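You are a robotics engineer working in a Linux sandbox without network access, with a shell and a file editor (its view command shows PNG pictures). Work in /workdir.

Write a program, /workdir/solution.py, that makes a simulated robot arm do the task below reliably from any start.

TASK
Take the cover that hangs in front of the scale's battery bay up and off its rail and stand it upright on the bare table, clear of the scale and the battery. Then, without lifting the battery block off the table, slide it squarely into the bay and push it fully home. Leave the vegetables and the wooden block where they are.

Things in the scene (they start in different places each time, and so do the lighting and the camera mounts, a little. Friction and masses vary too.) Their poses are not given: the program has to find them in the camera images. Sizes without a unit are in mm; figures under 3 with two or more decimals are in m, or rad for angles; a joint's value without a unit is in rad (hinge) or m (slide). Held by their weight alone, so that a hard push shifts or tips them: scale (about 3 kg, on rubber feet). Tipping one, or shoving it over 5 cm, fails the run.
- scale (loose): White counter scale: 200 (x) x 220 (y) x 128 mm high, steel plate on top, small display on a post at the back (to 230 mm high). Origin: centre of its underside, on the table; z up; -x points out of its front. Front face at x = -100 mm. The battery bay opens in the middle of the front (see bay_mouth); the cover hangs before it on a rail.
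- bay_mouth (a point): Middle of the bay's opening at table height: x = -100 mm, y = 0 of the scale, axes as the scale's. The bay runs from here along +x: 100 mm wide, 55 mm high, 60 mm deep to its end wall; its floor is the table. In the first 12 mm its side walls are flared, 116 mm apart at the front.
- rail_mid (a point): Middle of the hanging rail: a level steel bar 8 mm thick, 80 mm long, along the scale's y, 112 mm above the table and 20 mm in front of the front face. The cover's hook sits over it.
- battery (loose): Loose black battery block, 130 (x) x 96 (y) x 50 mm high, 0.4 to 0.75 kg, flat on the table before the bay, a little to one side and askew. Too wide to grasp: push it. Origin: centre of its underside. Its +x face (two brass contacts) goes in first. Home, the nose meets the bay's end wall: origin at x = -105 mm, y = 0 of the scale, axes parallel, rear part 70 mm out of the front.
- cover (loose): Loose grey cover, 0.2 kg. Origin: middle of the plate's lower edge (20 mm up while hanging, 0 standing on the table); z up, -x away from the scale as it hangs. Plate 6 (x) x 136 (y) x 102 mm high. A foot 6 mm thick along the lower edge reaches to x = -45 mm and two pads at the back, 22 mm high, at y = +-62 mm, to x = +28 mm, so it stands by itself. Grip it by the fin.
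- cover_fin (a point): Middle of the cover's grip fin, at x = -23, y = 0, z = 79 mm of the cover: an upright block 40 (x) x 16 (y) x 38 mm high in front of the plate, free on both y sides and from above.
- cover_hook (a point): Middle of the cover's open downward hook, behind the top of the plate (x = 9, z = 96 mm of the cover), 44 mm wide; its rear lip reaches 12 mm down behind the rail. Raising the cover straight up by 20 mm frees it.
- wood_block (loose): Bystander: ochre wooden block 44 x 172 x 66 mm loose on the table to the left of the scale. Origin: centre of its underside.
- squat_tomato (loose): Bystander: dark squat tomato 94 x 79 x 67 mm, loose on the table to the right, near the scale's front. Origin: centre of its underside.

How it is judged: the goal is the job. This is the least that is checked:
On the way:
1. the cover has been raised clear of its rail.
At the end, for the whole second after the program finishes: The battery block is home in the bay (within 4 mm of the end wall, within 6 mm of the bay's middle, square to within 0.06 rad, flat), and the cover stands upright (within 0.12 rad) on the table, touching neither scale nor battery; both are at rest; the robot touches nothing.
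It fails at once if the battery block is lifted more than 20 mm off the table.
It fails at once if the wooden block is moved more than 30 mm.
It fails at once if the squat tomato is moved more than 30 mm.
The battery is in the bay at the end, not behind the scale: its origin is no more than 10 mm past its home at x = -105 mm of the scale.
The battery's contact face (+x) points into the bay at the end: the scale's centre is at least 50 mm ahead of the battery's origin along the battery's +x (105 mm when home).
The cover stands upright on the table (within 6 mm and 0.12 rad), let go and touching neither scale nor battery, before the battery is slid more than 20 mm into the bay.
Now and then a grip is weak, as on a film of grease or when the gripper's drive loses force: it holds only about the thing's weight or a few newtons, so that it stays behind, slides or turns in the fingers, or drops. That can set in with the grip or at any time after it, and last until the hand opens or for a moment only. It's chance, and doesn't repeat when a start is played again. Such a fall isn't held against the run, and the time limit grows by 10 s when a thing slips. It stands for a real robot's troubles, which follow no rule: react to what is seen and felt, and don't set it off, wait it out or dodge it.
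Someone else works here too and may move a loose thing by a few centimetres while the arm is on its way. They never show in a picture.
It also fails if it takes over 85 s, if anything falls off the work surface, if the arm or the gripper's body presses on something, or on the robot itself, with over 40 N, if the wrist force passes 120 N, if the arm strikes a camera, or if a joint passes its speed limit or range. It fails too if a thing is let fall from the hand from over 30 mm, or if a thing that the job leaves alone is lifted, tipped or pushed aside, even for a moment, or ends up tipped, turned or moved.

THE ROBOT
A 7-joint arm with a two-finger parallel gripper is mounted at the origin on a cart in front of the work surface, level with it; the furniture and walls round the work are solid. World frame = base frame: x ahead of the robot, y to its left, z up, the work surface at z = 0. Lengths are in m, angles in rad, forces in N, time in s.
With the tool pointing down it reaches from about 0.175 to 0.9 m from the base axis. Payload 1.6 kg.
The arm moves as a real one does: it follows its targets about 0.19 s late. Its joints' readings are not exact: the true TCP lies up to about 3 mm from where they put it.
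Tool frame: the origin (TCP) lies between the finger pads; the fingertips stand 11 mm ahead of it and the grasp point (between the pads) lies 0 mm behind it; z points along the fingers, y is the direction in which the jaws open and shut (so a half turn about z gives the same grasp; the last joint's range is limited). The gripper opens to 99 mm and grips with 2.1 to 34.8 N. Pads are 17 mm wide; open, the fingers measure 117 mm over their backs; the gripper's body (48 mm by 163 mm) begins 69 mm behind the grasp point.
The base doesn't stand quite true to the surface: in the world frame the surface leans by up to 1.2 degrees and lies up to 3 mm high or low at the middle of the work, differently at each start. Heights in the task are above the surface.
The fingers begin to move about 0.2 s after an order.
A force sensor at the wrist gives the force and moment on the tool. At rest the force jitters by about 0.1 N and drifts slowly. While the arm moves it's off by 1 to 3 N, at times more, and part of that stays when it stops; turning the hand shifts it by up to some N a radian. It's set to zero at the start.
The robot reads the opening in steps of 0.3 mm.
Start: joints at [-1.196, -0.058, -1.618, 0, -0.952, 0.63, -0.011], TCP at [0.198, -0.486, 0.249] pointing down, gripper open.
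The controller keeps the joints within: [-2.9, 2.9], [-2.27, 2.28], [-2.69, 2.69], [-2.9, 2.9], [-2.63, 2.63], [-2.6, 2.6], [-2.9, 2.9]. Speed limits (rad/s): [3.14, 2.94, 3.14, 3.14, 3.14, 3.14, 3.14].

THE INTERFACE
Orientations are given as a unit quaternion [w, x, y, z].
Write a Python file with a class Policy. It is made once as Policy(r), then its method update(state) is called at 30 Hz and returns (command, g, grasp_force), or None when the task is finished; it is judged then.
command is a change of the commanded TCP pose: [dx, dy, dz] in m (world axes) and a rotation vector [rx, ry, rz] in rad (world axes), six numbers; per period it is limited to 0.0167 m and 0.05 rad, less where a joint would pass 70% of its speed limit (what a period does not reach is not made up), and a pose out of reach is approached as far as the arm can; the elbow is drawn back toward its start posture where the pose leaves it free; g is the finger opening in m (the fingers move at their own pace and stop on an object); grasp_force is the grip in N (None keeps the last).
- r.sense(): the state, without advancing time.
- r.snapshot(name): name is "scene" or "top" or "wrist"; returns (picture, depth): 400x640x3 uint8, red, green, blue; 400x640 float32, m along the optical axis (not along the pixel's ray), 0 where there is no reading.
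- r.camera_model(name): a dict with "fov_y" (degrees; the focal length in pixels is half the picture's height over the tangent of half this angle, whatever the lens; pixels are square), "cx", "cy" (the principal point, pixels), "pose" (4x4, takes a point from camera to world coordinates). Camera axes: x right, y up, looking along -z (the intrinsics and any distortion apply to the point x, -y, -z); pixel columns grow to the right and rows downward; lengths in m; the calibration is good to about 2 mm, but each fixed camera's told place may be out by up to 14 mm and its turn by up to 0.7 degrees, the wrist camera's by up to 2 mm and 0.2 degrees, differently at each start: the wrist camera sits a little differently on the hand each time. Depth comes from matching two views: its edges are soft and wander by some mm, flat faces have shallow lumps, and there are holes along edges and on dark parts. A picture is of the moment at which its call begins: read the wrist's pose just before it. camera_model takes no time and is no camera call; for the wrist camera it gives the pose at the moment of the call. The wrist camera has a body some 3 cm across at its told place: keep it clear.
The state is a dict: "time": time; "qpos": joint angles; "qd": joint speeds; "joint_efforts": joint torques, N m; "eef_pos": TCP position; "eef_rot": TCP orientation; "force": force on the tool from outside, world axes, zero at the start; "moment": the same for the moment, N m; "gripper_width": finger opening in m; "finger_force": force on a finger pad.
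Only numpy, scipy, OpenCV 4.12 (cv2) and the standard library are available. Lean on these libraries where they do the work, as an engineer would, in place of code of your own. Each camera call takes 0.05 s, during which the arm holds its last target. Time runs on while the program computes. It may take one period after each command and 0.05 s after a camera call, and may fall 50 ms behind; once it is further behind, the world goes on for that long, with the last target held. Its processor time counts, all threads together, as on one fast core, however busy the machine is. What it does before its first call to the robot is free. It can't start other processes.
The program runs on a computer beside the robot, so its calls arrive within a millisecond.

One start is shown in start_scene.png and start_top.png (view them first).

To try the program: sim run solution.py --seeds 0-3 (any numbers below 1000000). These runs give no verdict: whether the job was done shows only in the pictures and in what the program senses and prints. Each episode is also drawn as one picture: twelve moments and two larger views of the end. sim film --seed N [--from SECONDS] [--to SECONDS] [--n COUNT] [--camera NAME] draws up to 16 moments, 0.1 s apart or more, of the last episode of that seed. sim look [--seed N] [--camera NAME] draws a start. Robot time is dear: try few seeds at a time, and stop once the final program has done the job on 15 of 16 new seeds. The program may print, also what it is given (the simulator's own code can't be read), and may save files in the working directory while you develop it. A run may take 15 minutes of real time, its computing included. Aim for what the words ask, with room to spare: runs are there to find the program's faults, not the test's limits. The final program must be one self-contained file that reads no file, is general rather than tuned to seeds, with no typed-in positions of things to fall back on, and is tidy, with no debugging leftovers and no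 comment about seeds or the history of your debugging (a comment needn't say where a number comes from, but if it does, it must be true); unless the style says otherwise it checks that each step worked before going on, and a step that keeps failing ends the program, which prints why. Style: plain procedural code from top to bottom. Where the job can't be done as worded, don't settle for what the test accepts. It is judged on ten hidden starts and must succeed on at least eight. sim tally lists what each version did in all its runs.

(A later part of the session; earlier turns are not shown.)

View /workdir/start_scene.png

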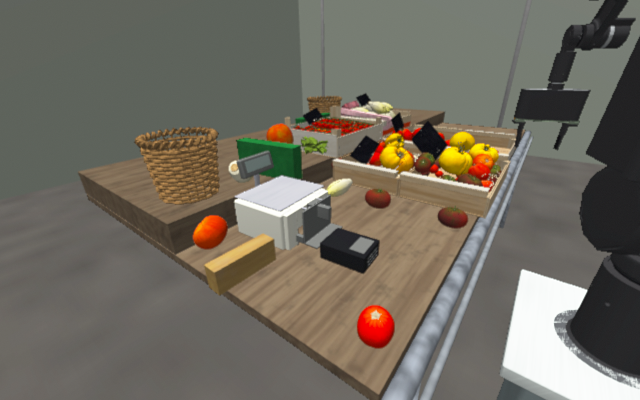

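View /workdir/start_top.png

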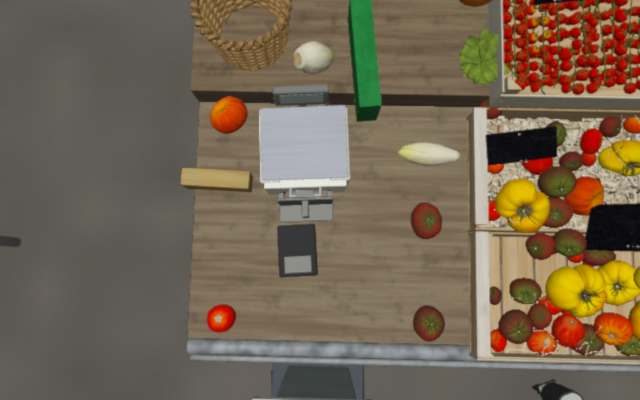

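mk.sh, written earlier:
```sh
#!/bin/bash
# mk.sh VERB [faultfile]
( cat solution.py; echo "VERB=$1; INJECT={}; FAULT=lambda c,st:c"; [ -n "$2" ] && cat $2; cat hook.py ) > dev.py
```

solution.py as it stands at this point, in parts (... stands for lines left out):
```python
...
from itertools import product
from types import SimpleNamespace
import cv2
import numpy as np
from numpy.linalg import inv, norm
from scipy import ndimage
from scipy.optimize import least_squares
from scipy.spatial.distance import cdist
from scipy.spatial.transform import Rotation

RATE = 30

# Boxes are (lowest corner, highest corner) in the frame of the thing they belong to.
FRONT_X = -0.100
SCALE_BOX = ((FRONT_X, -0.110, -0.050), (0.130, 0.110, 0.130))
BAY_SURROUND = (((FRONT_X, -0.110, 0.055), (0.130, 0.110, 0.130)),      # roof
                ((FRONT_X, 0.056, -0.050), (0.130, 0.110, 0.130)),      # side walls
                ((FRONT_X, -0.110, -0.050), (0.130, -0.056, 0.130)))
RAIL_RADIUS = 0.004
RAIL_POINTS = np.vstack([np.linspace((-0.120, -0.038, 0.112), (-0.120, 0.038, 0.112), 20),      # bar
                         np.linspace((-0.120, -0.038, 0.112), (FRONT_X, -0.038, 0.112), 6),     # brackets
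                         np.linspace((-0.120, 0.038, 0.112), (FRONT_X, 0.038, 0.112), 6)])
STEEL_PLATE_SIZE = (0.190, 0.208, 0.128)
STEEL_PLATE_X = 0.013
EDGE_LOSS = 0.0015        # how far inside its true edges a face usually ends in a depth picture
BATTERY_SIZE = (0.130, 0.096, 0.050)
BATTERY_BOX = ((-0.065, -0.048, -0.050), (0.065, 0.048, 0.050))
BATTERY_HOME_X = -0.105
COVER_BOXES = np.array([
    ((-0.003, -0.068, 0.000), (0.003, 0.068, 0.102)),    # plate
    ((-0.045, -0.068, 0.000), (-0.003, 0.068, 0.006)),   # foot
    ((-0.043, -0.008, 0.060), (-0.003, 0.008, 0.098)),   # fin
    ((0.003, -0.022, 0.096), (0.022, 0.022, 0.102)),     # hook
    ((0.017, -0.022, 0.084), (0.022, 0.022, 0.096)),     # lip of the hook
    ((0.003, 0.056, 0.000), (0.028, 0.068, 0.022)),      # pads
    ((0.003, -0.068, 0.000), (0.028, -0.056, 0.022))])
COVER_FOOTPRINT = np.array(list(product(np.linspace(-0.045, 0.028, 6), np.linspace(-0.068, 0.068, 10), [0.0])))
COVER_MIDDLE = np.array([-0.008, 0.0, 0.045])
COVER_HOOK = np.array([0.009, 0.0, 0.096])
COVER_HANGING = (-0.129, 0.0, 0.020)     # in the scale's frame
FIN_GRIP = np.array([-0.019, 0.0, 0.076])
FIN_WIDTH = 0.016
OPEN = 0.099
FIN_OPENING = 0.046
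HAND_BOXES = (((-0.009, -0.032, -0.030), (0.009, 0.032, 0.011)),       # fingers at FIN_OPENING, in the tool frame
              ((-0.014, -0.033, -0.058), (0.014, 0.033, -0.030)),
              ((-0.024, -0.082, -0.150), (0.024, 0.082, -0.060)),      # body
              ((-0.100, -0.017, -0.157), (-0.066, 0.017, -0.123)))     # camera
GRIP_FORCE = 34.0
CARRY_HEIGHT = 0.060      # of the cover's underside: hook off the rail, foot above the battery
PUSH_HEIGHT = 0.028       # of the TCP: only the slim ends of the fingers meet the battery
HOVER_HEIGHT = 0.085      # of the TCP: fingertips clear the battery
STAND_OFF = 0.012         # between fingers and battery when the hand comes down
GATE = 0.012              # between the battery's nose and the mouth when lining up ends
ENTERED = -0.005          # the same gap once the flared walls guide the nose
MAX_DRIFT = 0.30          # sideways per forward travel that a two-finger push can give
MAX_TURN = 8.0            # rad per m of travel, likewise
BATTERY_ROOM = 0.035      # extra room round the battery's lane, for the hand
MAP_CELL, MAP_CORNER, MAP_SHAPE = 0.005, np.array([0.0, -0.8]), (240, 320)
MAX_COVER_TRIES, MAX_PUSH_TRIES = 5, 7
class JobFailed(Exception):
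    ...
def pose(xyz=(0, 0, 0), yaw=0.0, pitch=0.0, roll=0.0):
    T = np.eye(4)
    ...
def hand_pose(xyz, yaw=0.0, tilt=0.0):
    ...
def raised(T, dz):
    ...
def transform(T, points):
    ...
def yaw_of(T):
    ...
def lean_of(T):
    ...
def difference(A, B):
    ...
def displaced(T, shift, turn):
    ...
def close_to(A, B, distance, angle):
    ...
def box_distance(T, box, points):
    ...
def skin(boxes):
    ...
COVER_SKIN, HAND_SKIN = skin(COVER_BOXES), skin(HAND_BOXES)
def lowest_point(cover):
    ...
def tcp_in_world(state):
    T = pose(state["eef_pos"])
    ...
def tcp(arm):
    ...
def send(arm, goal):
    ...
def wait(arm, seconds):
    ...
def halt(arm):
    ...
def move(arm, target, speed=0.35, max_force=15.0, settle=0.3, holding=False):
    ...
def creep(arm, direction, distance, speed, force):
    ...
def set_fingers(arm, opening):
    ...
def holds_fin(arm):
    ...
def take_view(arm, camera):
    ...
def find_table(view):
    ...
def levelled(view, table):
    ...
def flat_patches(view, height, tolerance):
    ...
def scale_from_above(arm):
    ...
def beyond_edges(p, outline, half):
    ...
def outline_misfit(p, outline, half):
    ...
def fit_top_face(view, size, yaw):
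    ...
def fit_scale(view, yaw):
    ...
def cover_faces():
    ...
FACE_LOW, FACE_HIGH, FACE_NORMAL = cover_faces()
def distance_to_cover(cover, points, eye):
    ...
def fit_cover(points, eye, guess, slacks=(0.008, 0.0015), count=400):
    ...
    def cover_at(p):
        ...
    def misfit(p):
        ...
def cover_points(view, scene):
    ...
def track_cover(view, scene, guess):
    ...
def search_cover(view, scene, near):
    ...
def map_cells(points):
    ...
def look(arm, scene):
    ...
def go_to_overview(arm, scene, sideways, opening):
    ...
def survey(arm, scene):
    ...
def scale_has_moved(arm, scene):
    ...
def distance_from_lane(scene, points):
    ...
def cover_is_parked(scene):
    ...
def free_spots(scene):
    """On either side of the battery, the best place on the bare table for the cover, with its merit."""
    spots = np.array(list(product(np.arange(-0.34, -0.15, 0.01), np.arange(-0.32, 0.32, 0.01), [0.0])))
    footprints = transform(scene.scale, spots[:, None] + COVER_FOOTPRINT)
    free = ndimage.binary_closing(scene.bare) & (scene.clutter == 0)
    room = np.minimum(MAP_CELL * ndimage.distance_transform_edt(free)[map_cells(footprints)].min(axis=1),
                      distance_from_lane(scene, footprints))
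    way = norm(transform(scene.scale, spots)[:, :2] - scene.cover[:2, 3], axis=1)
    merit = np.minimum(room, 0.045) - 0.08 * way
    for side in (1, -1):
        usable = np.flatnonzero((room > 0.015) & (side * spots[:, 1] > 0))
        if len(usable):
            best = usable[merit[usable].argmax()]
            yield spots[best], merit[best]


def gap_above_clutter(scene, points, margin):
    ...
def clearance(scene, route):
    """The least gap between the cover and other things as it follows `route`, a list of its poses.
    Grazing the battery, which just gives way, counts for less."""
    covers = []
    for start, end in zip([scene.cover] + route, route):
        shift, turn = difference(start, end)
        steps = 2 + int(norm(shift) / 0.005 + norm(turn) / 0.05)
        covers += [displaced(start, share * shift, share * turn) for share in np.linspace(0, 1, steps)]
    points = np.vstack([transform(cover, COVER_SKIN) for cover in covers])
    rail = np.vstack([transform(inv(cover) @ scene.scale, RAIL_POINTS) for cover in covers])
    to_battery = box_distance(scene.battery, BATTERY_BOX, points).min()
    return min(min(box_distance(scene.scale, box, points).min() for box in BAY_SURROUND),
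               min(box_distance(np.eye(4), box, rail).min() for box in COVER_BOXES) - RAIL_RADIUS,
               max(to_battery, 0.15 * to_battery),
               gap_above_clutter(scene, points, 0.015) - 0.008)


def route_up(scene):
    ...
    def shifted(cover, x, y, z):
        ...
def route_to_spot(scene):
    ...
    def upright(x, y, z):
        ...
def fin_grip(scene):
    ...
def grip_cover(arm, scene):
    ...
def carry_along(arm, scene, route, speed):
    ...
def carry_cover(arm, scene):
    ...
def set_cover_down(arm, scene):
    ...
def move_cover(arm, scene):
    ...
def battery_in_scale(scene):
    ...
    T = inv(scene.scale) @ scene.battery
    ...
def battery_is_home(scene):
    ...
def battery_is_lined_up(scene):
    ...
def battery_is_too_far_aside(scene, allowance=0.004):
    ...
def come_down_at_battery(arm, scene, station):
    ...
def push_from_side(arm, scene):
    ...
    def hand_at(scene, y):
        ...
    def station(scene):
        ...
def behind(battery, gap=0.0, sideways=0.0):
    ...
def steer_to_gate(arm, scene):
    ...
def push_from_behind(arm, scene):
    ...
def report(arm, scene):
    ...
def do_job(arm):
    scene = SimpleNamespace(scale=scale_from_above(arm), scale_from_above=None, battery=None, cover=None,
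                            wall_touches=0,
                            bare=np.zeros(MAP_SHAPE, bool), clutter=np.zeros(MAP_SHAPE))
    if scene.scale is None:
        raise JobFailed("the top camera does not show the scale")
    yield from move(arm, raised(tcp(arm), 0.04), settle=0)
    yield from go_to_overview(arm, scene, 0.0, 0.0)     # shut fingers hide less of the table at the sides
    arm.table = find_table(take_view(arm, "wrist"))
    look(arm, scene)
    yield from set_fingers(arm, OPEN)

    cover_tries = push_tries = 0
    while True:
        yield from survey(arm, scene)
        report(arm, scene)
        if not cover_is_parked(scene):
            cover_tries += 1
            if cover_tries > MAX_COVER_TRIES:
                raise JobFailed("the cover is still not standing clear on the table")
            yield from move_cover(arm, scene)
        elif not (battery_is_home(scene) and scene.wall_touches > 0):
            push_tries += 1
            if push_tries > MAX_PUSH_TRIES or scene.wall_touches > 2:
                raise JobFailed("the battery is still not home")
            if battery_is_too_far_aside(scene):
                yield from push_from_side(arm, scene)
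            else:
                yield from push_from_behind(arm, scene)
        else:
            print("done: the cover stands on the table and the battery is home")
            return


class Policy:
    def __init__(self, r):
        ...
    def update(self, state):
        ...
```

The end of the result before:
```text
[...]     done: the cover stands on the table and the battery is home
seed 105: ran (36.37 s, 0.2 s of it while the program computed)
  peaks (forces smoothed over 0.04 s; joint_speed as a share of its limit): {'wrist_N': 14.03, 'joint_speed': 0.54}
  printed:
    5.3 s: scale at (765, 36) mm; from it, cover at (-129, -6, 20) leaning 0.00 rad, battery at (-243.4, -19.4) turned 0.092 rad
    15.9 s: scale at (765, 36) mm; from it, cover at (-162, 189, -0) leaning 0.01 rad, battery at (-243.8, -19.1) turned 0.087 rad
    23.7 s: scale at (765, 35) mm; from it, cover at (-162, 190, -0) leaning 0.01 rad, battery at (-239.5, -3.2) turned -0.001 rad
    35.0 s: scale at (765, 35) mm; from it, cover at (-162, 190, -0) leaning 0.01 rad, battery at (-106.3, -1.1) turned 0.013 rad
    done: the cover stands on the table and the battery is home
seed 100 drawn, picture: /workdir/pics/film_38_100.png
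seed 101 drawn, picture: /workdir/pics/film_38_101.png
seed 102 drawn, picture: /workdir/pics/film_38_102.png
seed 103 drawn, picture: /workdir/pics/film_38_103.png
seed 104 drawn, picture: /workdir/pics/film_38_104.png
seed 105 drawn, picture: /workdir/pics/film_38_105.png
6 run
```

```bash
cd /workdir; cat > f_move.py <<'E'
_F={'n':0}
_sv0=survey
def survey(arm,scene):
    yield from _sv0(arm,scene);_F['n']+=1
    k='%.4f'%arm.robot.r.camera_model('top')['pose'][0,3]
    if k=='0.5219':
        if _F['n']==2:
            arm.opening=.066
            yield from come_down_at_battery(arm,scene,lambda s:behind(s.battery,STAND_OFF))
            yield from move(arm,behind(scene.battery@pose((.066,0,0),-.05)),.06)
            yield from move(arm, tcp(arm) @ pose((0.012, 0, 0)), settle=0)
            yield from _sv0(arm,scene)
        return
    sg=1 if k=='0.4870' else -1
    if _F['n']==1:
        D=scene.scale@pose((.02*sg,.03*sg,0),.08)@inv(scene.scale);scene.scale=D@scene.scale;scene.cover=D@scene.cover;print('SHIFT scale')
    elif cover_is_parked(scene) and _F.setdefault('b',0)<2:
        _F['b']+=1;scene.battery=scene.battery@pose((.03*sg,.02*sg,0),.15*sg);print('SHIFT battery')
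E
./mk.sh 0 f_move.py; sim run dev.py --seeds 1,2,5
```

View /workdir/pics/film_38_104.png

```text
seed 1: ran (41.83 s, 0.35 s of it while the program computed)
  peaks (forces smoothed over 0.04 s; joint_speed as a share of its limit): {'wrist_N': 13.08, 'joint_speed': 0.49}
  printed:
    key 0.5219
      5.2 SURVEY scale [760.0 33.7 0.0 | 0.141 0.000 0.000] bat [-244.9 -42.2 0.0 | 0.019 0.000 0.000] cover [-128.1 0.8 20.5 | -0.001 -0.009 0.002]
    5.2 s: scale at (760, 34) mm; from it, cover at (-128, 1, 21) leaning 0.01 rad, battery at (-244.9, -42.2) turned 0.019 rad
          route (2, np.float64(0.0049))
     12.8   creep True [-0.1564  0.8398 -9.7263] of 0.015941441489217254
     22.7 SURVEY scale [760.0 33.5 0.0 | 0.140 0.000 0.000] bat [-179.3 -40.7 0.0 | -0.034 0.000 0.000] cover [-161.1 199.0 -0.2 | 0.001 0.006 -0.001]
    22.7 s: scale at (760, 33) mm; from it, cover at (-161, 199, -0) leaning 0.01 rad, battery at (-179.3, -40.7) turned -0.034 rad
     31.2 SURVEY scale [760.0 33.2 0.0 | 0.138 0.000 0.000] bat [-181.7 0.1 0.0 | -0.001 0.000 0.000] cover [-161.7 199.3 -0.1 | 0.004 0.008 0.000]
    31.2 s: scale at (760, 33) mm; from it, cover at (-162, 199, -0) leaning 0.01 rad, battery at (-181.7, 0.1) turned -0.001 rad
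     38.2   creep True [6.6673 0.9134 0.0936] of 0.014
     40.4 SURVEY scale [759.9 33.3 0.0 | 0.137 0.000 0.000] bat [-106.9 -2.0 0.0 | -0.000 0.000 0.000] cover [-161.6 198.8 -0.0 | 0.004 0.005 0.002]
    40.4 s: scale at (760, 33) mm; from it, cover at (-162, 199, -0) leaning 0.00 rad, battery at (-106.9, -2.0) turned -0.000 rad
    done: the cover stands on the table and the battery is home
seed 2: ran (49.12 s, 0.33 s of it while the program computed)
  peaks (forces smoothed over 0.04 s; joint_speed as a share of its limit): {'wrist_N': 13.24, 'joint_speed': 0.59}
  printed:
    key 0.4870
    SHIFT scale
      5.0 SURVEY scale [784.0 50.5 0.0 | 0.186 0.000 0.000] bat [-265.6 26.3 0.0 | 0.098 0.000 0.000] cover [-128.9 -0.1 19.9 | -0.002 0.004 -0.003]
    5.0 s: scale at (784, 50) mm; from it, cover at (-129, -0, 20) leaning 0.00 rad, battery at (-265.6, 26.3) turned 0.098 rad
      6.2   cover [-128.0 -0.0 18.7 | -0.002 -0.006 0.003] guess [-109.3 19.1 19.9 | 0.075 0.004 -0.003]
          route (2, np.float64(0.0039))
     14.0   creep True [ -0.7857   0.3755 -10.2654] of 0.014625192244475543
    SHIFT battery
     16.9 SURVEY scale [767.3 18.1 0.0 | 0.105 0.000 0.000] bat [-220.8 60.1 0.0 | 0.328 0.000 0.000] cover [-252.3 227.9 -0.1 | 0.005 0.001 0.001]
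    16.9 s: scale at (767, 18) mm; from it, cover at (-252, 228, -0) leaning 0.00 rad, battery at (-220.8, 60.1) turned 0.328 rad
          route (2, np.float64(0.0508))
     23.5   creep True [ -0.1682   0.1854 -10.2829] of 0.015226581973846524
    SHIFT battery
     26.5 SURVEY scale [767.2 18.1 0.0 | 0.103 0.000 0.000] bat [-220.8 59.9 0.0 | 0.332 0.000 0.000] cover [-272.6 246.7 -0.2 | -0.001 0.005 0.001]
    26.5 s: scale at (767, 18) mm; from it, cover at (-273, 247, -0) leaning 0.01 rad, battery at (-220.8, 59.9) turned 0.332 rad
     35.9 SURVEY scale [767.3 17.8 0.0 | 0.106 0.000 0.000] bat [-241.9 2.5 0.0 | 0.287 0.000 0.000] cover [-271.5 248.4 -0.1 | 0.003 0.003 -0.001]
    35.9 s: scale at (767, 18) mm; from it, cover at (-272, 248, -0) leaning 0.00 rad, battery at (-241.9, 2.5) turned 0.287 rad
     45.5   creep True [7.7093 0.8362 0.0249] of 0.014
     47.7 SURVEY scale [767.2 18.9 0.0 | 0.108 0.000 0.000] bat [-105.9 -2.1 0.0 | -0.003 0.000 0.000] cover [-271.3 248.0 -0.3 | -0.002 0.006 -0.001]
    47.7 s: scale at (767, 19) mm; from it, cover at (-271, 248, -0) leaning 0.01 rad, battery at (-105.9, -2.1) turned -0.003 rad
    done: the cover stands on the table and the battery is home
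seed 5: ran (37.82 s, 0.2 s of it while the program computed)
  peaks (forces smoothed over 0.04 s; joint_speed as a share of its limit): {'wrist_N': 13.9, 'joint_speed': 0.38}
  printed:
    key 0.4787
    SHIFT scale
      5.1 SURVEY scale [744.6 -5.0 0.0 | 0.040 0.000 0.000] bat [-222.0 65.9 0.0 | 0.045 0.000 0.000] cover [-128.8 1.3 20.4 | 0.004 -0.002 0.000]
    5.1 s: scale at (745, -5) mm; from it, cover at (-129, 1, 20) leaning 0.00 rad, battery at (-222.0, 65.9) turned 0.045 rad
      6.3   cover [-105.9 42.1 18.5 | -0.074 -0.005 0.001] guess [-128.8 1.3 20.4 | 0.004 -0.002 0.000]
          route (2, np.float64(0.004))
     14.2   creep True [ -0.7528  -0.3662 -12.4751] of 0.015000231422257492
    SHIFT battery
     17.0 SURVEY scale [765.7 24.4 0.0 | -0.040 0.000 0.000] bat [-273.6 -5.8 0.0 | -0.020 0.000 0.000] cover [-268.4 -201.9 -0.0 | -0.002 0.003 0.004]
    17.0 s: scale at (766, 24) mm; from it, cover at (-268, -202, -0) leaning 0.00 rad, battery at (-273.6, -5.8) turned -0.020 rad
     26.9   creep True [ 3.6769 -0.3672  0.1136] of 0.014
    SHIFT battery
     29.1 SURVEY scale [765.8 24.0 0.0 | -0.040 0.000 0.000] bat [-137.0 -20.2 0.0 | -0.156 0.000 0.000] cover [-268.9 -201.2 -0.1 | -0.002 0.004 0.001]
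    29.1 s: scale at (766, 24) mm; from it, cover at (-269, -201, -0) leaning 0.00 rad, battery at (-137.0, -20.2) turned -0.156 rad
     34.2   creep True [ 3.9576 -0.56    0.5749] of 0.014
     36.4 SURVEY scale [765.8 24.1 0.0 | -0.041 0.000 0.000] bat [-106.9 -0.6 0.0 | -0.001 0.000 0.000] cover [-268.4 -201.5 -0.1 | 0.001 0.002 0.006]
    36.4 s: scale at (766, 24) mm; from it, cover at (-268, -202, -0) leaning 0.01 rad, battery at (-106.9, -0.6) turned -0.001 rad
    done: the cover stands on the table and the battery is home
seed 1 drawn, picture: /workdir/pics/film_41_1.png
seed 2 drawn, picture: /workdir/pics/film_41_2.png
seed 5 drawn, picture: /workdir/pics/film_41_5.png
3 run
```

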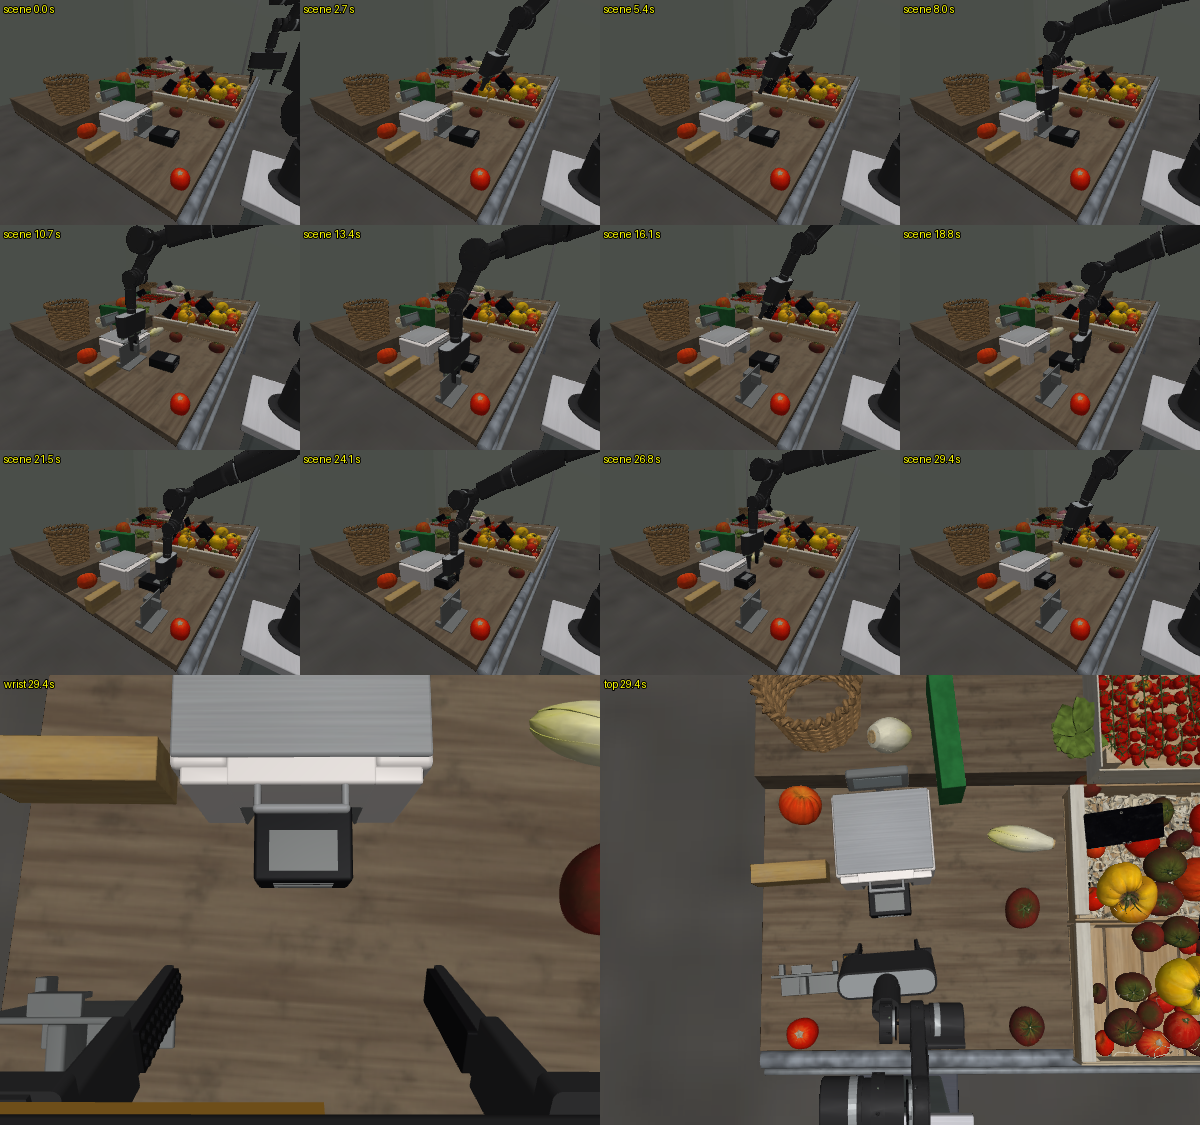

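```bash
cd /workdir; rm -f d/run_*; python3 - <<'E'
s=open('solution.py').read()
def rep(a,b):
    global s
    assert s.count(a)==1,(s.count(a),a)
    s=s.replace(a,b)
rep("np.arange(-0.34, -0.15, 0.01)","np.arange(-0.28, -0.15, 0.01)")
rep("gap_above_clutter(scene, points, 0.015)","gap_above_clutter(scene, points, 0.020)")
rep("# Boxes are (lowest corner, highest corner) in the frame of the thing they belong to.","# Boxes are (lowest corner, highest corner) in the frame of the thing they belong to.\n# Those of the scale and the battery reach below the table, so that nothing can pass under them.")
rep("""battery=None, cover=None,
                            wall_touches=0,
                            bare""","""battery=None, cover=None,
                            wall_touches=0, bare""")
open('solution.py','w').write(s)
E
sed -n 340,560p solution.py; sim run solution.py --seeds 200-207
```

```text
    scale = plate @ pose((-STEEL_PLATE_X, 0, 0))
    x, y, z = transform(inv(scale), view.points[view.smooth]).T
    face = (np.abs(x - FRONT_X) < 0.005) & (np.abs(np.abs(y) - 0.078) < 0.017) & (z > 0.045) & (z < 0.108)
    if min((y[face] > 0).sum(), (y[face] < 0).sum()) < 50:
        return scale
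    slope, offset = np.polyfit(y[face], x[face] - FRONT_X, 1)
    return scale @ pose((FRONT_X + offset, 0, 0), -slope) @ pose((-FRONT_X, 0, 0))


def cover_faces():
    """Lowest corners, highest corners and outward normals of the faces of the cover's boxes."""
    faces = []
    for box, axis, side in product(COVER_BOXES, range(3), range(2)):
        face = box.copy()
        face[:, axis] = box[side, axis]
        faces.append((*face, np.eye(3)[axis] * (2 * side - 1)))
    return np.moveaxis(np.array(faces), 1, 0)


FACE_LOW, FACE_HIGH, FACE_NORMAL = cover_faces()


def distance_to_cover(cover, points, eye):
    """From each point to the nearest face of the cover that is turned toward the eye."""
    to_cover = inv(cover)
    facing = ((transform(to_cover, eye) - FACE_LOW) * FACE_NORMAL).sum(axis=1) > 0
    local = transform(to_cover, points)[:, None]
    gap = local - np.clip(local, FACE_LOW[facing], FACE_HIGH[facing])
    return np.sqrt(np.einsum("pfi,pfi->pf", gap, gap).min(axis=1))


def fit_cover(points, eye, guess, slacks=(0.008, 0.0015), count=400):
    """The cover's pose near `guess` that best explains the points, and the share it explains."""
    sample = points[::1 + len(points) // count]
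    middle = guess @ pose(COVER_MIDDLE)

    def cover_at(p):
        return displaced(middle, p[:3], 10 * p[3:]) @ pose(-COVER_MIDDLE)

    def misfit(p):
        return np.r_[distance_to_cover(cover_at(p), sample, eye), 0.05 * p]

    p = np.zeros(6)
    for slack in slacks:
        p = least_squares(misfit, p, loss="cauchy", f_scale=slack, ftol=1e-3, max_nfev=20).x
    return cover_at(p), (distance_to_cover(cover_at(p), points, eye) < 0.0025).mean()


def cover_points(view, scene):
    """Evenly spread grey points above the table that are neither scale nor battery."""
    points = view.points[view.smooth & view.grey & (view.points[..., 2] > 0.004)]
    cells = np.floor(points / 0.003).astype(np.int64) @ [1, 2**12, 2**24]
    points = points[np.unique(cells, return_index=True)[1]]
    return points[(box_distance(scene.scale, SCALE_BOX, points) > 0.004)
                  & (cdist(points, transform(scene.scale, RAIL_POINTS)).min(axis=1) > RAIL_RADIUS + 0.003)
                  & (box_distance(scene.battery, BATTERY_BOX, points) > 0.005)]


def track_cover(view, scene, guess):
    """The cover's pose if it is near `guess`, else None."""
    points = cover_points(view, scene)
    points = points[norm(points - transform(guess, COVER_MIDDLE), axis=1) < 0.13]
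    if len(points) < 150:
        return None
    cover, explained = fit_cover(points, view.eye, guess)
    return cover if explained > 0.85 and lowest_point(cover) > -0.008 else None


def search_cover(view, scene, near):
    """The cover's pose however it stands or lies around the point `near`, or None."""
    points = cover_points(view, scene)
    points = points[norm(points[:, :2] - near[:2], axis=1) < 0.22]
    if len(points) < 150:
        return None
    points = points[norm(points - np.median(points, axis=0), axis=1) < 0.13]
    fits = []
    for pitch, turn in product((0, 0.8, 1.6, -1.6), np.arange(8) * np.pi / 4):
        guess = pose(points.mean(axis=0), yaw_of(scene.scale) + turn, pitch) @ pose(-COVER_MIDDLE)
        fits.append(fit_cover(points, view.eye, guess, slacks=(0.008,), count=100))
    fits = [fit_cover(points, view.eye, cover) for cover, _ in sorted(fits, key=lambda fit: -fit[1])[:4]]
    fits = [fit for fit in fits if fit[1] > 0.75 and lowest_point(fit[0]) > -0.008]
    return max(fits, key=lambda fit: fit[1])[0] if fits else None


def map_cells(points):
    cells = ((points[..., :2] - MAP_CORNER) / MAP_CELL).astype(int)
    return tuple(np.moveaxis(np.clip(cells, 0, np.array(MAP_SHAPE) - 1), -1, 0))


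def look(arm, scene):
    """Take a wrist picture and bring the scale, the battery and the table map up to date."""
    view = levelled(take_view(arm, "wrist"), arm.table)
    scale = fit_scale(view, yaw_of(scene.scale))
    if scale is not None:
        scene.scale = scale
    battery = fit_top_face(view, BATTERY_SIZE, yaw_of(scene.scale))
    if battery is not None:
        scene.battery = battery
    view.shows_scale, view.shows_battery = scale is not None, battery is not None

    height = view.points[..., 2]
    scene.bare[map_cells(view.points[view.smooth & (np.abs(height) < 0.004)])] = True
    coloured = cv2.erode((view.smooth & ~view.grey & (height > 0.015)).astype(np.uint8), np.ones((5, 5))) > 0
    points = view.points[coloured][::3]
    if scene.battery is not None:
        points = points[box_distance(scene.battery, BATTERY_BOX, points) > 0.010]
    np.maximum.at(scene.clutter, map_cells(points), points[:, 2])
    return view


def go_to_overview(arm, scene, sideways, opening):
    """Rise and go to where the wrist camera has the scale's front and the table before it in view."""
    target = scene.scale @ hand_pose((-0.250, sideways, 0.275), tilt=0.42)
    here = tcp(arm)
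    if here[2, 3] < 0.14:
        yield from move(arm, raised(here, 0.15 - here[2, 3]), settle=0)
    arm.opening = opening
    if not (yield from move(arm, target, settle=0.4)):
        raise JobFailed("the arm could not get to where it looks at the work")


def survey(arm, scene):
    """Find the scale, the battery and the cover afresh."""
    for sideways in (0.0, 0.07, -0.07):
        yield from go_to_overview(arm, scene, sideways, OPEN)
        view = look(arm, scene)
        if not view.shows_scale or scene.battery is None:
            continue
        guess = scene.cover if scene.cover is not None else scene.scale @ pose(COVER_HANGING)
        cover = track_cover(view, scene, guess)
        if cover is None:
            cover = search_cover(view, scene, guess[:3, 3])
        if cover is not None:
            scene.cover, scene.scale_from_above = cover, scale_from_above(arm)
            if view.shows_battery or not cover_is_parked(scene):
                return
    raise JobFailed("cannot make out the scale, the battery and the cover")


def scale_has_moved(arm, scene):
    before, now = scene.scale_from_above, scale_from_above(arm)
    return before is not None and now is not None and not close_to(before, now, 0.008, 0.12)


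# ---------------------------------------------------------------- the cover

def distance_from_lane(scene, points):
    """From the nearest of each set of points to the strip that the battery and the hand will sweep."""
    corners = transform(inv(scene.scale) @ scene.battery, np.array(list(product(*np.transpose(BATTERY_BOX)))))
    low, high = corners.min(axis=0), corners.max(axis=0)
    lane = ((low[0] - 0.02, min(low[1], -0.048), -1), (0, max(high[1], 0.048), 1))
    return box_distance(scene.scale, lane, points).min(axis=-1) - BATTERY_ROOM


def cover_is_parked(scene):
    """Upright on the table, clear of the scale and out of the battery's way."""
    footprint = transform(scene.cover, COVER_FOOTPRINT)
    return (lean_of(scene.cover) < 0.08 and abs(scene.cover[2, 3]) < 0.005
            and box_distance(scene.scale, SCALE_BOX, footprint).min() > 0.010
            and distance_from_lane(scene, footprint) > 0.010)


def free_spots(scene):
    """On either side of the battery, the best place on the bare table for the cover, with its merit."""
    spots = np.array(list(product(np.arange(-0.28, -0.15, 0.01), np.arange(-0.32, 0.32, 0.01), [0.0])))
    footprints = transform(scene.scale, spots[:, None] + COVER_FOOTPRINT)
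    free = ndimage.binary_closing(scene.bare) & (scene.clutter == 0)
    room = np.minimum(MAP_CELL * ndimage.distance_transform_edt(free)[map_cells(footprints)].min(axis=1),
                      distance_from_lane(scene, footprints))
    way = norm(transform(scene.scale, spots)[:, :2] - scene.cover[:2, 3], axis=1)
    merit = np.minimum(room, 0.045) - 0.08 * way
    for side in (1, -1):
        usable = np.flatnonzero((room > 0.015) & (side * spots[:, 1] > 0))
        if len(usable):
            best = usable[merit[usable].argmax()]
            yield spots[best], merit[best]


def gap_above_clutter(scene, points, margin):
    """How far the points stay above the vegetables and the like that lie within `margin` of them."""
    clutter = ndimage.maximum_filter(scene.clutter, 1 + 2 * round(margin / MAP_CELL))[map_cells(points)]
    return (points[:, 2] - clutter)[clutter > 0].min(initial=1.0)


def clearance(scene, route):
    """The least gap between the cover and other things as it follows `route`, a list of its poses.
    Grazing the battery, which just gives way, counts for less."""
    covers = []
    for start, end in zip([scene.cover] + route, route):
        shift, turn = difference(start, end)
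        steps = 2 + int(norm(shift) / 0.005 + norm(turn) / 0.05)
        covers += [displaced(start, share * shift, share * turn) for share in np.linspace(0, 1, steps)]
    points = np.vstack([transform(cover, COVER_SKIN) for cover in covers])
    rail = np.vstack([transform(inv(cover) @ scene.scale, RAIL_POINTS) for cover in covers])
    to_battery = box_distance(scene.battery, BATTERY_BOX, points).min()
    return min(min(box_distance(scene.scale, box, points).min() for box in BAY_SURROUND),
               min(box_distance(np.eye(4), box, rail).min() for box in COVER_BOXES) - RAIL_RADIUS,
               max(to_battery, 0.15 * to_battery),
               gap_above_clutter(scene, points, 0.020) - 0.008)


def route_up(scene):
    """A clear way up to carrying height. A cover that hangs askew is first swung straight about
    its hook, as a pad may be in the bay; one that is under the rail takes a side step."""
    def shifted(cover, x, y, z):
        return pose(scene.scale[:3, :3] @ (x, y, z)) @ cover

    x, y, z = transform(inv(scene.scale) @ scene.cover, COVER_HOOK) - COVER_HOOK
    straightened = scene.scale @ pose((min(x, COVER_HANGING[0]), y, max(z, 0.002)))
    hangs = z > 0.010 and x > COVER_HANGING[0] - 0.020
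    side_steps = [None, *product(((-0.030, 0), (0, 0.04), (0, -0.04), (0, 0.08), (0, -0.08)), (0.004, 0.02))]
    good_enough = min(clearance(scene, [scene.cover]), 0) - 0.002
    options = []
    for side_step, start in product(side_steps, (straightened, scene.cover) if hangs else (scene.cover,)):
        rise = max(CARRY_HEIGHT - lowest_point(start), 0.020)
        if side_step is None:
            route = [start, shifted(start, -0.003, 0, rise)]
        else:
            (x, y), z = side_step
            route = [start, shifted(start, 0, 0, z), shifted(start, x, y, z), shifted(start, x, y, rise)]
        options.append((clearance(scene, route), route))
seed 200: ran (28.5 s, 0.13 s of it while the program computed)
  peaks (forces smoothed over 0.04 s; joint_speed as a share of its limit): {'wrist_N': 12.58, 'joint_speed': 0.39}
  printed:
    4.8 s: scale at (754, 13) mm; from it, cover at (-129, -2, 20) leaning 0.00 rad, battery at (-247.5, -19.3) turned 0.033 rad
    15.2 s: scale at (754, 14) mm; from it, cover at (-162, 199, -0) leaning 0.00 rad, battery at (-247.6, -18.7) turned 0.031 rad
    27.1 s: scale at (754, 13) mm; from it, cover at (-162, 199, -0) leaning 0.00 rad, battery at (-107.2, -0.3) turned 0.012 rad
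    done: the cover stands on the table and the battery is home
seed 201: ran (29.27 s, 0.14 s of it while the program computed)
  peaks (forces smoothed over 0.04 s; joint_speed as a share of its limit): {'wrist_N': 14.51, 'joint_speed': 0.4}
  printed:
    5.2 s: scale at (748, 15) mm; from it, cover at (-129, -4, 20) leaning 0.00 rad, battery at (-248.5, 13.0) turned -0.106 rad
    15.9 s: scale at (748, 15) mm; from it, cover at (-230, -202, -0) leaning 0.01 rad, battery at (-248.5, 13.0) turned -0.103 rad
    27.9 s: scale at (748, 15) mm; from it, cover at (-230, -202, -0) leaning 0.01 rad, battery at (-106.3, -2.1) turned -0.008 rad
    done: the cover stands on the table and the battery is home
seed 202: ran (29.68 s, 0.15 s of it while the program computed)
  peaks (forces smoothed over 0.04 s; joint_speed as a share of its limit): {'wrist_N': 12.56, 'joint_speed': 0.38}
  printed:
    5.1 s: scale at (771, 35) mm; from it, cover at (-129, 0, 20) leaning 0.01 rad, battery at (-243.4, -17.5) turned -0.073 rad
    16.4 s: scale at (771, 35) mm; from it, cover at (-259, -221, -0) leaning 0.00 rad, battery at (-243.7, -17.7) turned -0.070 rad
    28.3 s: scale at (771, 36) mm; from it, cover at (-259, -221, -0) leaning 0.00 rad, battery at (-106.2, -1.3) turned 0.005 rad
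    done: the cover stands on the table and the battery is home
seed 203: ran (37.99 s, 0.24 s of it while the program computed)
  peaks (forces smoothed over 0.04 s; joint_speed as a share of its limit): {'wrist_N': 13.48, 'joint_speed': 0.56}
  printed:
    5.2 s: scale at (753, 34) mm; from it, cover at (-128, 4, 21) leaning 0.01 rad, battery at (-248.0, 28.4) turned 0.169 rad
    16.3 s: scale at (753, 34) mm; from it, cover at (-271, 219, 0) leaning 0.00 rad, battery at (-247.7, 28.5) turned 0.167 rad
    24.6 s: scale at (753, 34) mm; from it, cover at (-271, 219, 0) leaning 0.00 rad, battery at (-256.6, -1.6) turned 0.000 rad
    36.6 s: scale at (753, 33) mm; from it, cover at (-272, 219, 0) leaning 0.00 rad, battery at (-106.8, -1.9) turned -0.002 rad
    done: the cover stands on the table and the battery is home
seed 204: ran (28.85 s, 0.15 s of it while the program computed)
  peaks (forces smoothed over 0.04 s; joint_speed as a share of its limit): {'wrist_N': 13.65, 'joint_speed': 0.39}
  printed:
    5.0 s: scale at (759, 26) mm; from it, cover at (-128, -8, 21) leaning 0.01 rad, battery at (-250.1, -7.9) turned 0.148 rad
    15.3 s: scale at (759, 26) mm; from it, cover at (-161, 200, 0) leaning 0.00 rad, battery at (-250.3, -8.2) turned 0.150 rad
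    27.4 s: scale at (759, 26) mm; from it, cover at (-161, 200, 0) leaning 0.00 rad, battery at (-105.9, -0.9) turned -0.004 rad
    done: the cover stands on the table and the battery is home
seed 205: ran (36.37 s, 0.13 s of it while the program computed)
  peaks (forces smoothed over 0.04 s; joint_speed as a share of its limit): {'wrist_N': 12.74, 'joint_speed': 0.53}
  printed:
    5.1 s: scale at (771, 35) mm; from it, cover at (-128, -1, 20) leaning 0.01 rad, battery at (-242.1, -28.6) turned -0.063 rad
    15.6 s: scale at (771, 35) mm; from it, cover at (-162, 189, -0) leaning 0.00 rad, battery at (-242.3, -29.1) turned -0.046 rad
    23.7 s: scale at (771, 35) mm; from it, cover at (-161, 189, -0) leaning 0.00 rad, battery at (-245.1, -0.4) turned -0.011 rad
    35.0 s: scale at (771, 35) mm; from it, cover at (-161, 189, -0) leaning 0.00 rad, battery at (-107.0, -1.5) turned -0.006 rad
    done: the cover stands on the table and the battery is home
seed 206: ran (36.67 s, 0.17 s of it while the program computed)
  peaks (forces smoothed over 0.04 s; joint_speed as a share of its limit): {'wrist_N': 13.52, 'joint_speed': 0.53}
  printed:
    5.1 s: scale at (764, 31) mm; from it, cover at (-129, -8, 20) leaning 0.00 rad, battery at (-243.6, 27.8) turned -0.071 rad
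    16.1 s: scale at (764, 32) mm; from it, cover at (-257, -204, 0) leaning 0.00 rad, battery at (-243.5, 27.0) turned -0.069 rad
    24.2 s: scale at (764, 32) mm; from it, cover at (-257, -204, 0) leaning 0.00 rad, battery at (-239.9, -1.6) turned 0.000 rad
    35.3 s: scale at (764, 32) mm; from it, cover at (-257, -204, 0) leaning 0.01 rad, battery at (-106.6, -1.8) turned -0.001 rad
    done: the cover stands on the table and the battery is home
seed 207: ran (37.29 s, 0.09 s of it while the program computed)
  peaks (forces smoothed over 0.04 s; joint_speed as a share of its limit): {'wrist_N': 13.05, 'joint_speed': 0.51}
  printed:
    5.2 s: scale at (775, 29) mm; from it, cover at (-129, 2, 20) leaning 0.00 rad, battery at (-247.3, 40.0) turned -0.078 rad
    16.3 s: scale at (775, 29) mm; from it, cover at (-260, -200, -0) leaning 0.00 rad, battery at (-246.9, 40.2) turned -0.079 rad
    24.7 s: scale at (775, 29) mm; from it, cover at (-259, -200, -0) leaning 0.01 rad, battery at (-243.2, 0.1) turned 0.005 rad
    35.9 s: scale at (775, 28) mm; from it, cover at (-259, -200, -0) leaning 0.00 rad, battery at (-106.5, -1.0) turned -0.019 rad
    done: the cover stands on the table and the battery is home
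seed 200 drawn, picture: /workdir/pics/film_49_200.png
seed 201 drawn, picture: /workdir/pics/film_49_201.png
seed 202 drawn, picture: /workdir/pics/film_49_202.png
seed 203 drawn, picture: /workdir/pics/film_49_203.png
seed 204 drawn, picture: /workdir/pics/film_49_204.png
seed 205 drawn, picture: /workdir/pics/film_49_205.png
seed 206 drawn, picture: /workdir/pics/film_49_206.png
seed 207 drawn, picture: /workdir/pics/film_49_207.png
8 run
```

```bash
cd /workdir; sim run solution.py --seeds 208-215 | tee d/last.txt; sim tally; python3 - <<'E'
import cv2,glob,numpy as np
ims=[]
for s in range(200,216):
    i=cv2.imread(sorted(glob.glob('pics/film_*_%d.png'%s))[-1])[675:,600:]
    ims.append(cv2.putText(i[50:420,130:530].copy(),str(s),(5,25),0,.8,(0,255,255),2))
cv2.imwrite('d/v.png',np.vstack([np.hstack(ims[i:i+4]) for i in range(0,16,4)]))
E
```

View /workdir/d/v.png

```text
seed 208: ran (37.63 s, 0.07 s of it while the program computed)
  peaks (forces smoothed over 0.04 s; joint_speed as a share of its limit): {'wrist_N': 13.29, 'joint_speed': 0.52}
  printed:
    5.1 s: scale at (747, 29) mm; from it, cover at (-128, -6, 21) leaning 0.01 rad, battery at (-249.0, 39.6) turned 0.136 rad
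    15.7 s: scale at (747, 29) mm; from it, cover at (-228, -202, -0) leaning 0.00 rad, battery at (-249.0, 39.3) turned 0.134 rad
    24.4 s: scale at (747, 29) mm; from it, cover at (-228, -202, -0) leaning 0.00 rad, battery at (-255.9, -2.5) turned 0.003 rad
    36.2 s: scale at (747, 29) mm; from it, cover at (-228, -202, -0) leaning 0.00 rad, battery at (-106.2, -2.5) turned -0.007 rad
    done: the cover stands on the table and the battery is home
seed 209: ran (36.65 s, 0.12 s of it while the program computed)
  peaks (forces smoothed over 0.04 s; joint_speed as a share of its limit): {'wrist_N': 14.27, 'joint_speed': 0.51}
  printed:
    5.0 s: scale at (756, 13) mm; from it, cover at (-129, 2, 20) leaning 0.00 rad, battery at (-243.8, -37.3) turned 0.035 rad
    15.4 s: scale at (756, 14) mm; from it, cover at (-161, 199, -0) leaning 0.01 rad, battery at (-243.9, -37.8) turned 0.034 rad
    23.8 s: scale at (756, 13) mm; from it, cover at (-161, 200, -0) leaning 0.00 rad, battery at (-242.6, -0.7) turned -0.006 rad
    35.2 s: scale at (756, 14) mm; from it, cover at (-161, 199, -0) leaning 0.01 rad, battery at (-106.7, -2.7) turned -0.013 rad
    done: the cover stands on the table and the battery is home
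seed 210: ran (28.63 s, 0.1 s of it while the program computed)
  peaks (forces smoothed over 0.04 s; joint_speed as a share of its limit): {'wrist_N': 13.8, 'joint_speed': 0.39}
  printed:
    4.9 s: scale at (754, 15) mm; from it, cover at (-129, -9, 20) leaning 0.00 rad, battery at (-242.6, -4.3) turned 0.090 rad
    15.4 s: scale at (754, 15) mm; from it, cover at (-162, 199, -0) leaning 0.01 rad, battery at (-243.5, -4.9) turned 0.076 rad
    27.2 s: scale at (754, 15) mm; from it, cover at (-162, 199, -0) leaning 0.01 rad, battery at (-106.4, -2.2) turned -0.009 rad
    done: the cover stands on the table and the battery is home
seed 211: ran (37.96 s, 0.07 s of it while the program computed)
  peaks (forces smoothed over 0.04 s; joint_speed as a share of its limit): {'wrist_N': 12.34, 'joint_speed': 0.54}
  printed:
    5.1 s: scale at (770, 35) mm; from it, cover at (-128, -6, 20) leaning 0.00 rad, battery at (-245.8, 36.6) turned 0.148 rad
    16.1 s: scale at (769, 35) mm; from it, cover at (-278, -202, -0) leaning 0.00 rad, battery at (-246.3, 36.2) turned 0.140 rad
    24.6 s: scale at (770, 35) mm; from it, cover at (-278, -202, -0) leaning 0.00 rad, battery at (-253.8, -1.3) turned -0.006 rad
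    36.6 s: scale at (769, 35) mm; from it, cover at (-278, -202, -0) leaning 0.00 rad, battery at (-106.4, -1.2) turned 0.008 rad
    done: the cover stands on the table and the battery is home
seed 212: ran (28.85 s, 0.08 s of it while the program computed)
  peaks (forces smoothed over 0.04 s; joint_speed as a share of its limit): {'wrist_N': 13.63, 'joint_speed': 0.39}
  printed:
    5.0 s: scale at (764, 26) mm; from it, cover at (-128, -3, 21) leaning 0.01 rad, battery at (-245.5, -9.9) turned 0.156 rad
    15.2 s: scale at (764, 26) mm; from it, cover at (-162, 199, -0) leaning 0.01 rad, battery at (-246.8, -10.1) turned 0.132 rad
    27.4 s: scale at (763, 26) mm; from it, cover at (-161, 199, 0) leaning 0.00 rad, battery at (-106.3, -2.0) turned -0.002 rad
    done: the cover stands on the table and the battery is home
seed 213: ran (36.72 s, 0.18 s of it while the program computed)
  peaks (forces smoothed over 0.04 s; joint_speed as a share of its limit): {'wrist_N': 13.81, 'joint_speed': 0.52}
  printed:
    5.2 s: scale at (749, 21) mm; from it, cover at (-129, -4, 20) leaning 0.01 rad, battery at (-247.5, -39.8) turned 0.128 rad
    15.5 s: scale at (750, 21) mm; from it, cover at (-150, 200, -0) leaning 0.00 rad, battery at (-247.8, -39.4) turned 0.125 rad
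    24.1 s: scale at (749, 21) mm; from it, cover at (-150, 199, -0) leaning 0.00 rad, battery at (-241.2, -2.2) turned -0.006 rad
    35.3 s: scale at (749, 21) mm; from it, cover at (-150, 200, -0) leaning 0.00 rad, battery at (-106.2, -1.7) turned -0.001 rad
    done: the cover stands on the table and the battery is home
seed 214: ran (36.49 s, 0.12 s of it while the program computed)
  peaks (forces smoothed over 0.04 s; joint_speed as a share of its limit): {'wrist_N': 14.5, 'joint_speed': 0.55}
  printed:
    5.0 s: scale at (767, 35) mm; from it, cover at (-128, -8, 20) leaning 0.00 rad, battery at (-239.9, 20.9) turned 0.026 rad
    15.7 s: scale at (767, 35) mm; from it, cover at (-192, 209, -0) leaning 0.01 rad, battery at (-240.3, 20.1) turned 0.018 rad
    23.6 s: scale at (767, 34) mm; from it, cover at (-192, 210, -0) leaning 0.01 rad, battery at (-241.3, -1.9) turned 0.001 rad
    35.1 s: scale at (766, 35) mm; from it, cover at (-191, 209, -0) leaning 0.00 rad, battery at (-105.9, -2.2) turned -0.005 rad
    done: the cover stands on the table and the battery is home
seed 215: ran (28.7 s, 0.12 s of it while the program computed)
  peaks (forces smoothed over 0.04 s; joint_speed as a share of its limit): {'wrist_N': 13.07, 'joint_speed': 0.38}
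  printed:
    5.2 s: scale at (752, 14) mm; from it, cover at (-129, 0, 21) leaning 0.01 rad, battery at (-243.0, 12.0) turned 0.011 rad
    15.9 s: scale at (752, 14) mm; from it, cover at (-217, -202, -0) leaning 0.00 rad, battery at (-243.0, 11.7) turned 0.012 rad
    27.3 s: scale at (752, 14) mm; from it, cover at (-217, -202, -0) leaning 0.00 rad, battery at (-106.6, -1.0) turned -0.010 rad
    done: the cover stands on the table and the battery is home
seed 208 drawn, picture: /workdir/pics/film_57_208.png
seed 209 drawn, picture: /workdir/pics/film_57_209.png
seed 210 drawn, picture: /workdir/pics/film_57_210.png
seed 211 drawn, picture: /workdir/pics/film_57_211.png
seed 212 drawn, picture: /workdir/pics/film_57_212.png
seed 213 drawn, picture: /workdir/pics/film_57_213.png
seed 214 drawn, picture: /workdir/pics/film_57_214.png
seed 215 drawn, picture: /workdir/pics/film_57_215.png
8 run
versions 1-2: 2 runs
version 3, dev.py: 1 runs, on seeds 0; peak wrist force 13 N, highest fall 0 mm, largest shift of a thing to be left alone 0 mm
version 4, dev.py: 4 runs, on seeds 1-4; peak wrist force 40 N, highest fall 0 mm, largest shift of a thing to be left alone 0 mm
version 5, dev.py: 4 runs, on seeds 3,5-7; peak wrist force 14 N, highest fall 0 mm, largest shift of a thing to be left alone 0 mm
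version 6, dev.py: 6 runs, on seeds 1-6; peak wrist force 14 N, highest fall 48 mm, largest shift of a thing to be left alone 0 mm
version 7, dev.py: 5 runs, on seeds 2-6; peak wrist force 20 N, highest fall 16 mm, largest shift of a thing to be left alone 0 mm
version 8, dev.py: 5 runs, on seeds 1,3-4,6-7; peak wrist force 14 N, highest fall 21 mm, largest shift of a thing to be left alone 0 mm
version 9, dev.py: 3 runs, on seeds 3-4,6; peak wrist force 16 N, highest fall 6 mm, largest shift of a thing to be left alone 41 mm
version 10, dev.py: 1 runs, on seeds 3; peak wrist force 10 N, highest fall 2 mm, largest shift of a thing to be left alone 0 mm
version 11, dev.py: 1 runs, on seeds 4; peak wrist force 12 N, highest fall 0 mm, largest shift of a thing to be left alone 0 mm
version 12, solution.py: 6 runs, on seeds 100-105; peak wrist force 14 N, highest fall 0 mm, largest shift of a thing to be left alone 0 mm
version 13, dev.py: 3 runs, on seeds 1-2,5; peak wrist force 14 N, highest fall 0 mm, largest shift of a thing to be left alone 0 mm
version 14, solution.py as it stands: 16 runs, on seeds 200-215; peak wrist force 14 N, highest fall 0 mm, largest shift of a thing to be left alone 0 mm
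```

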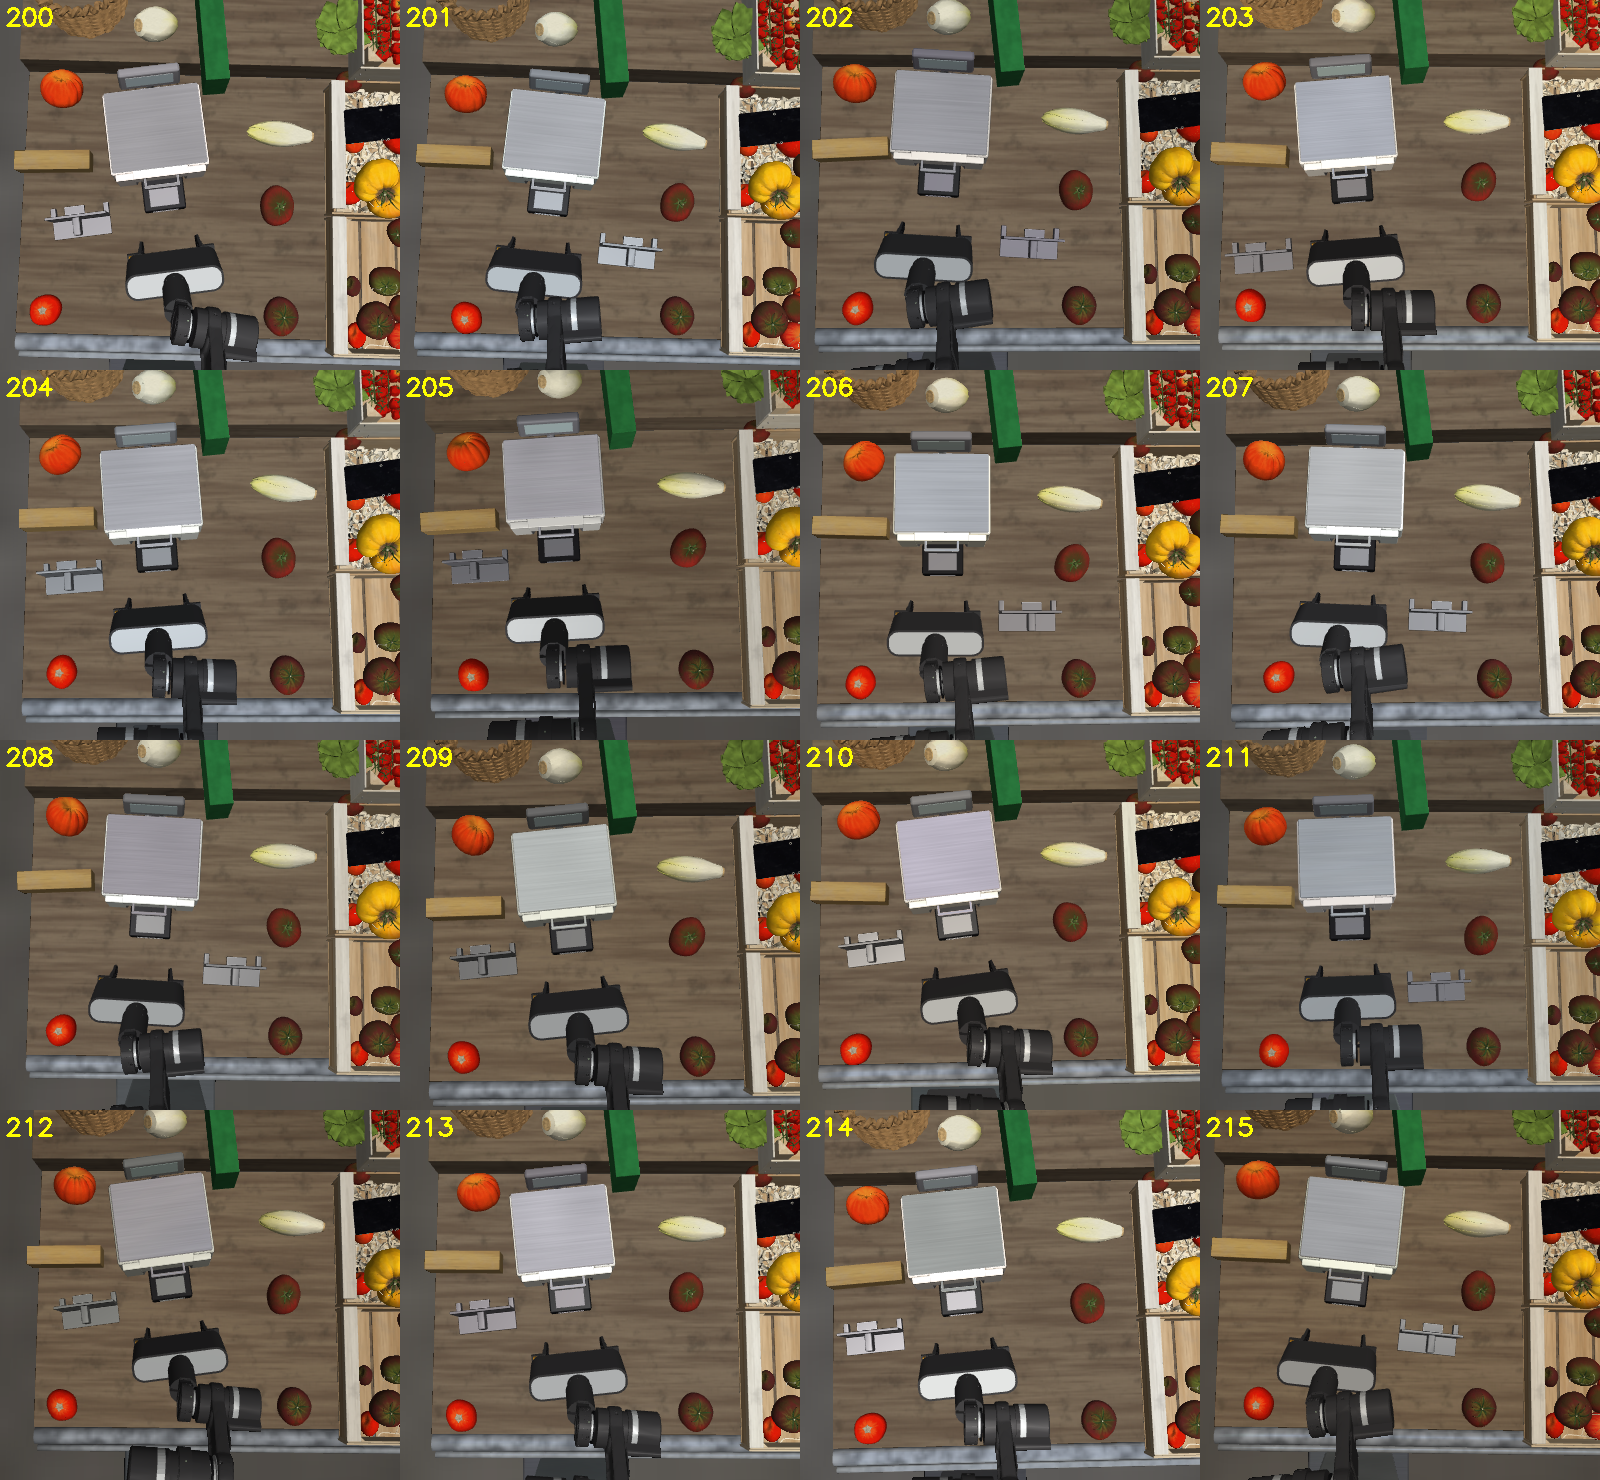

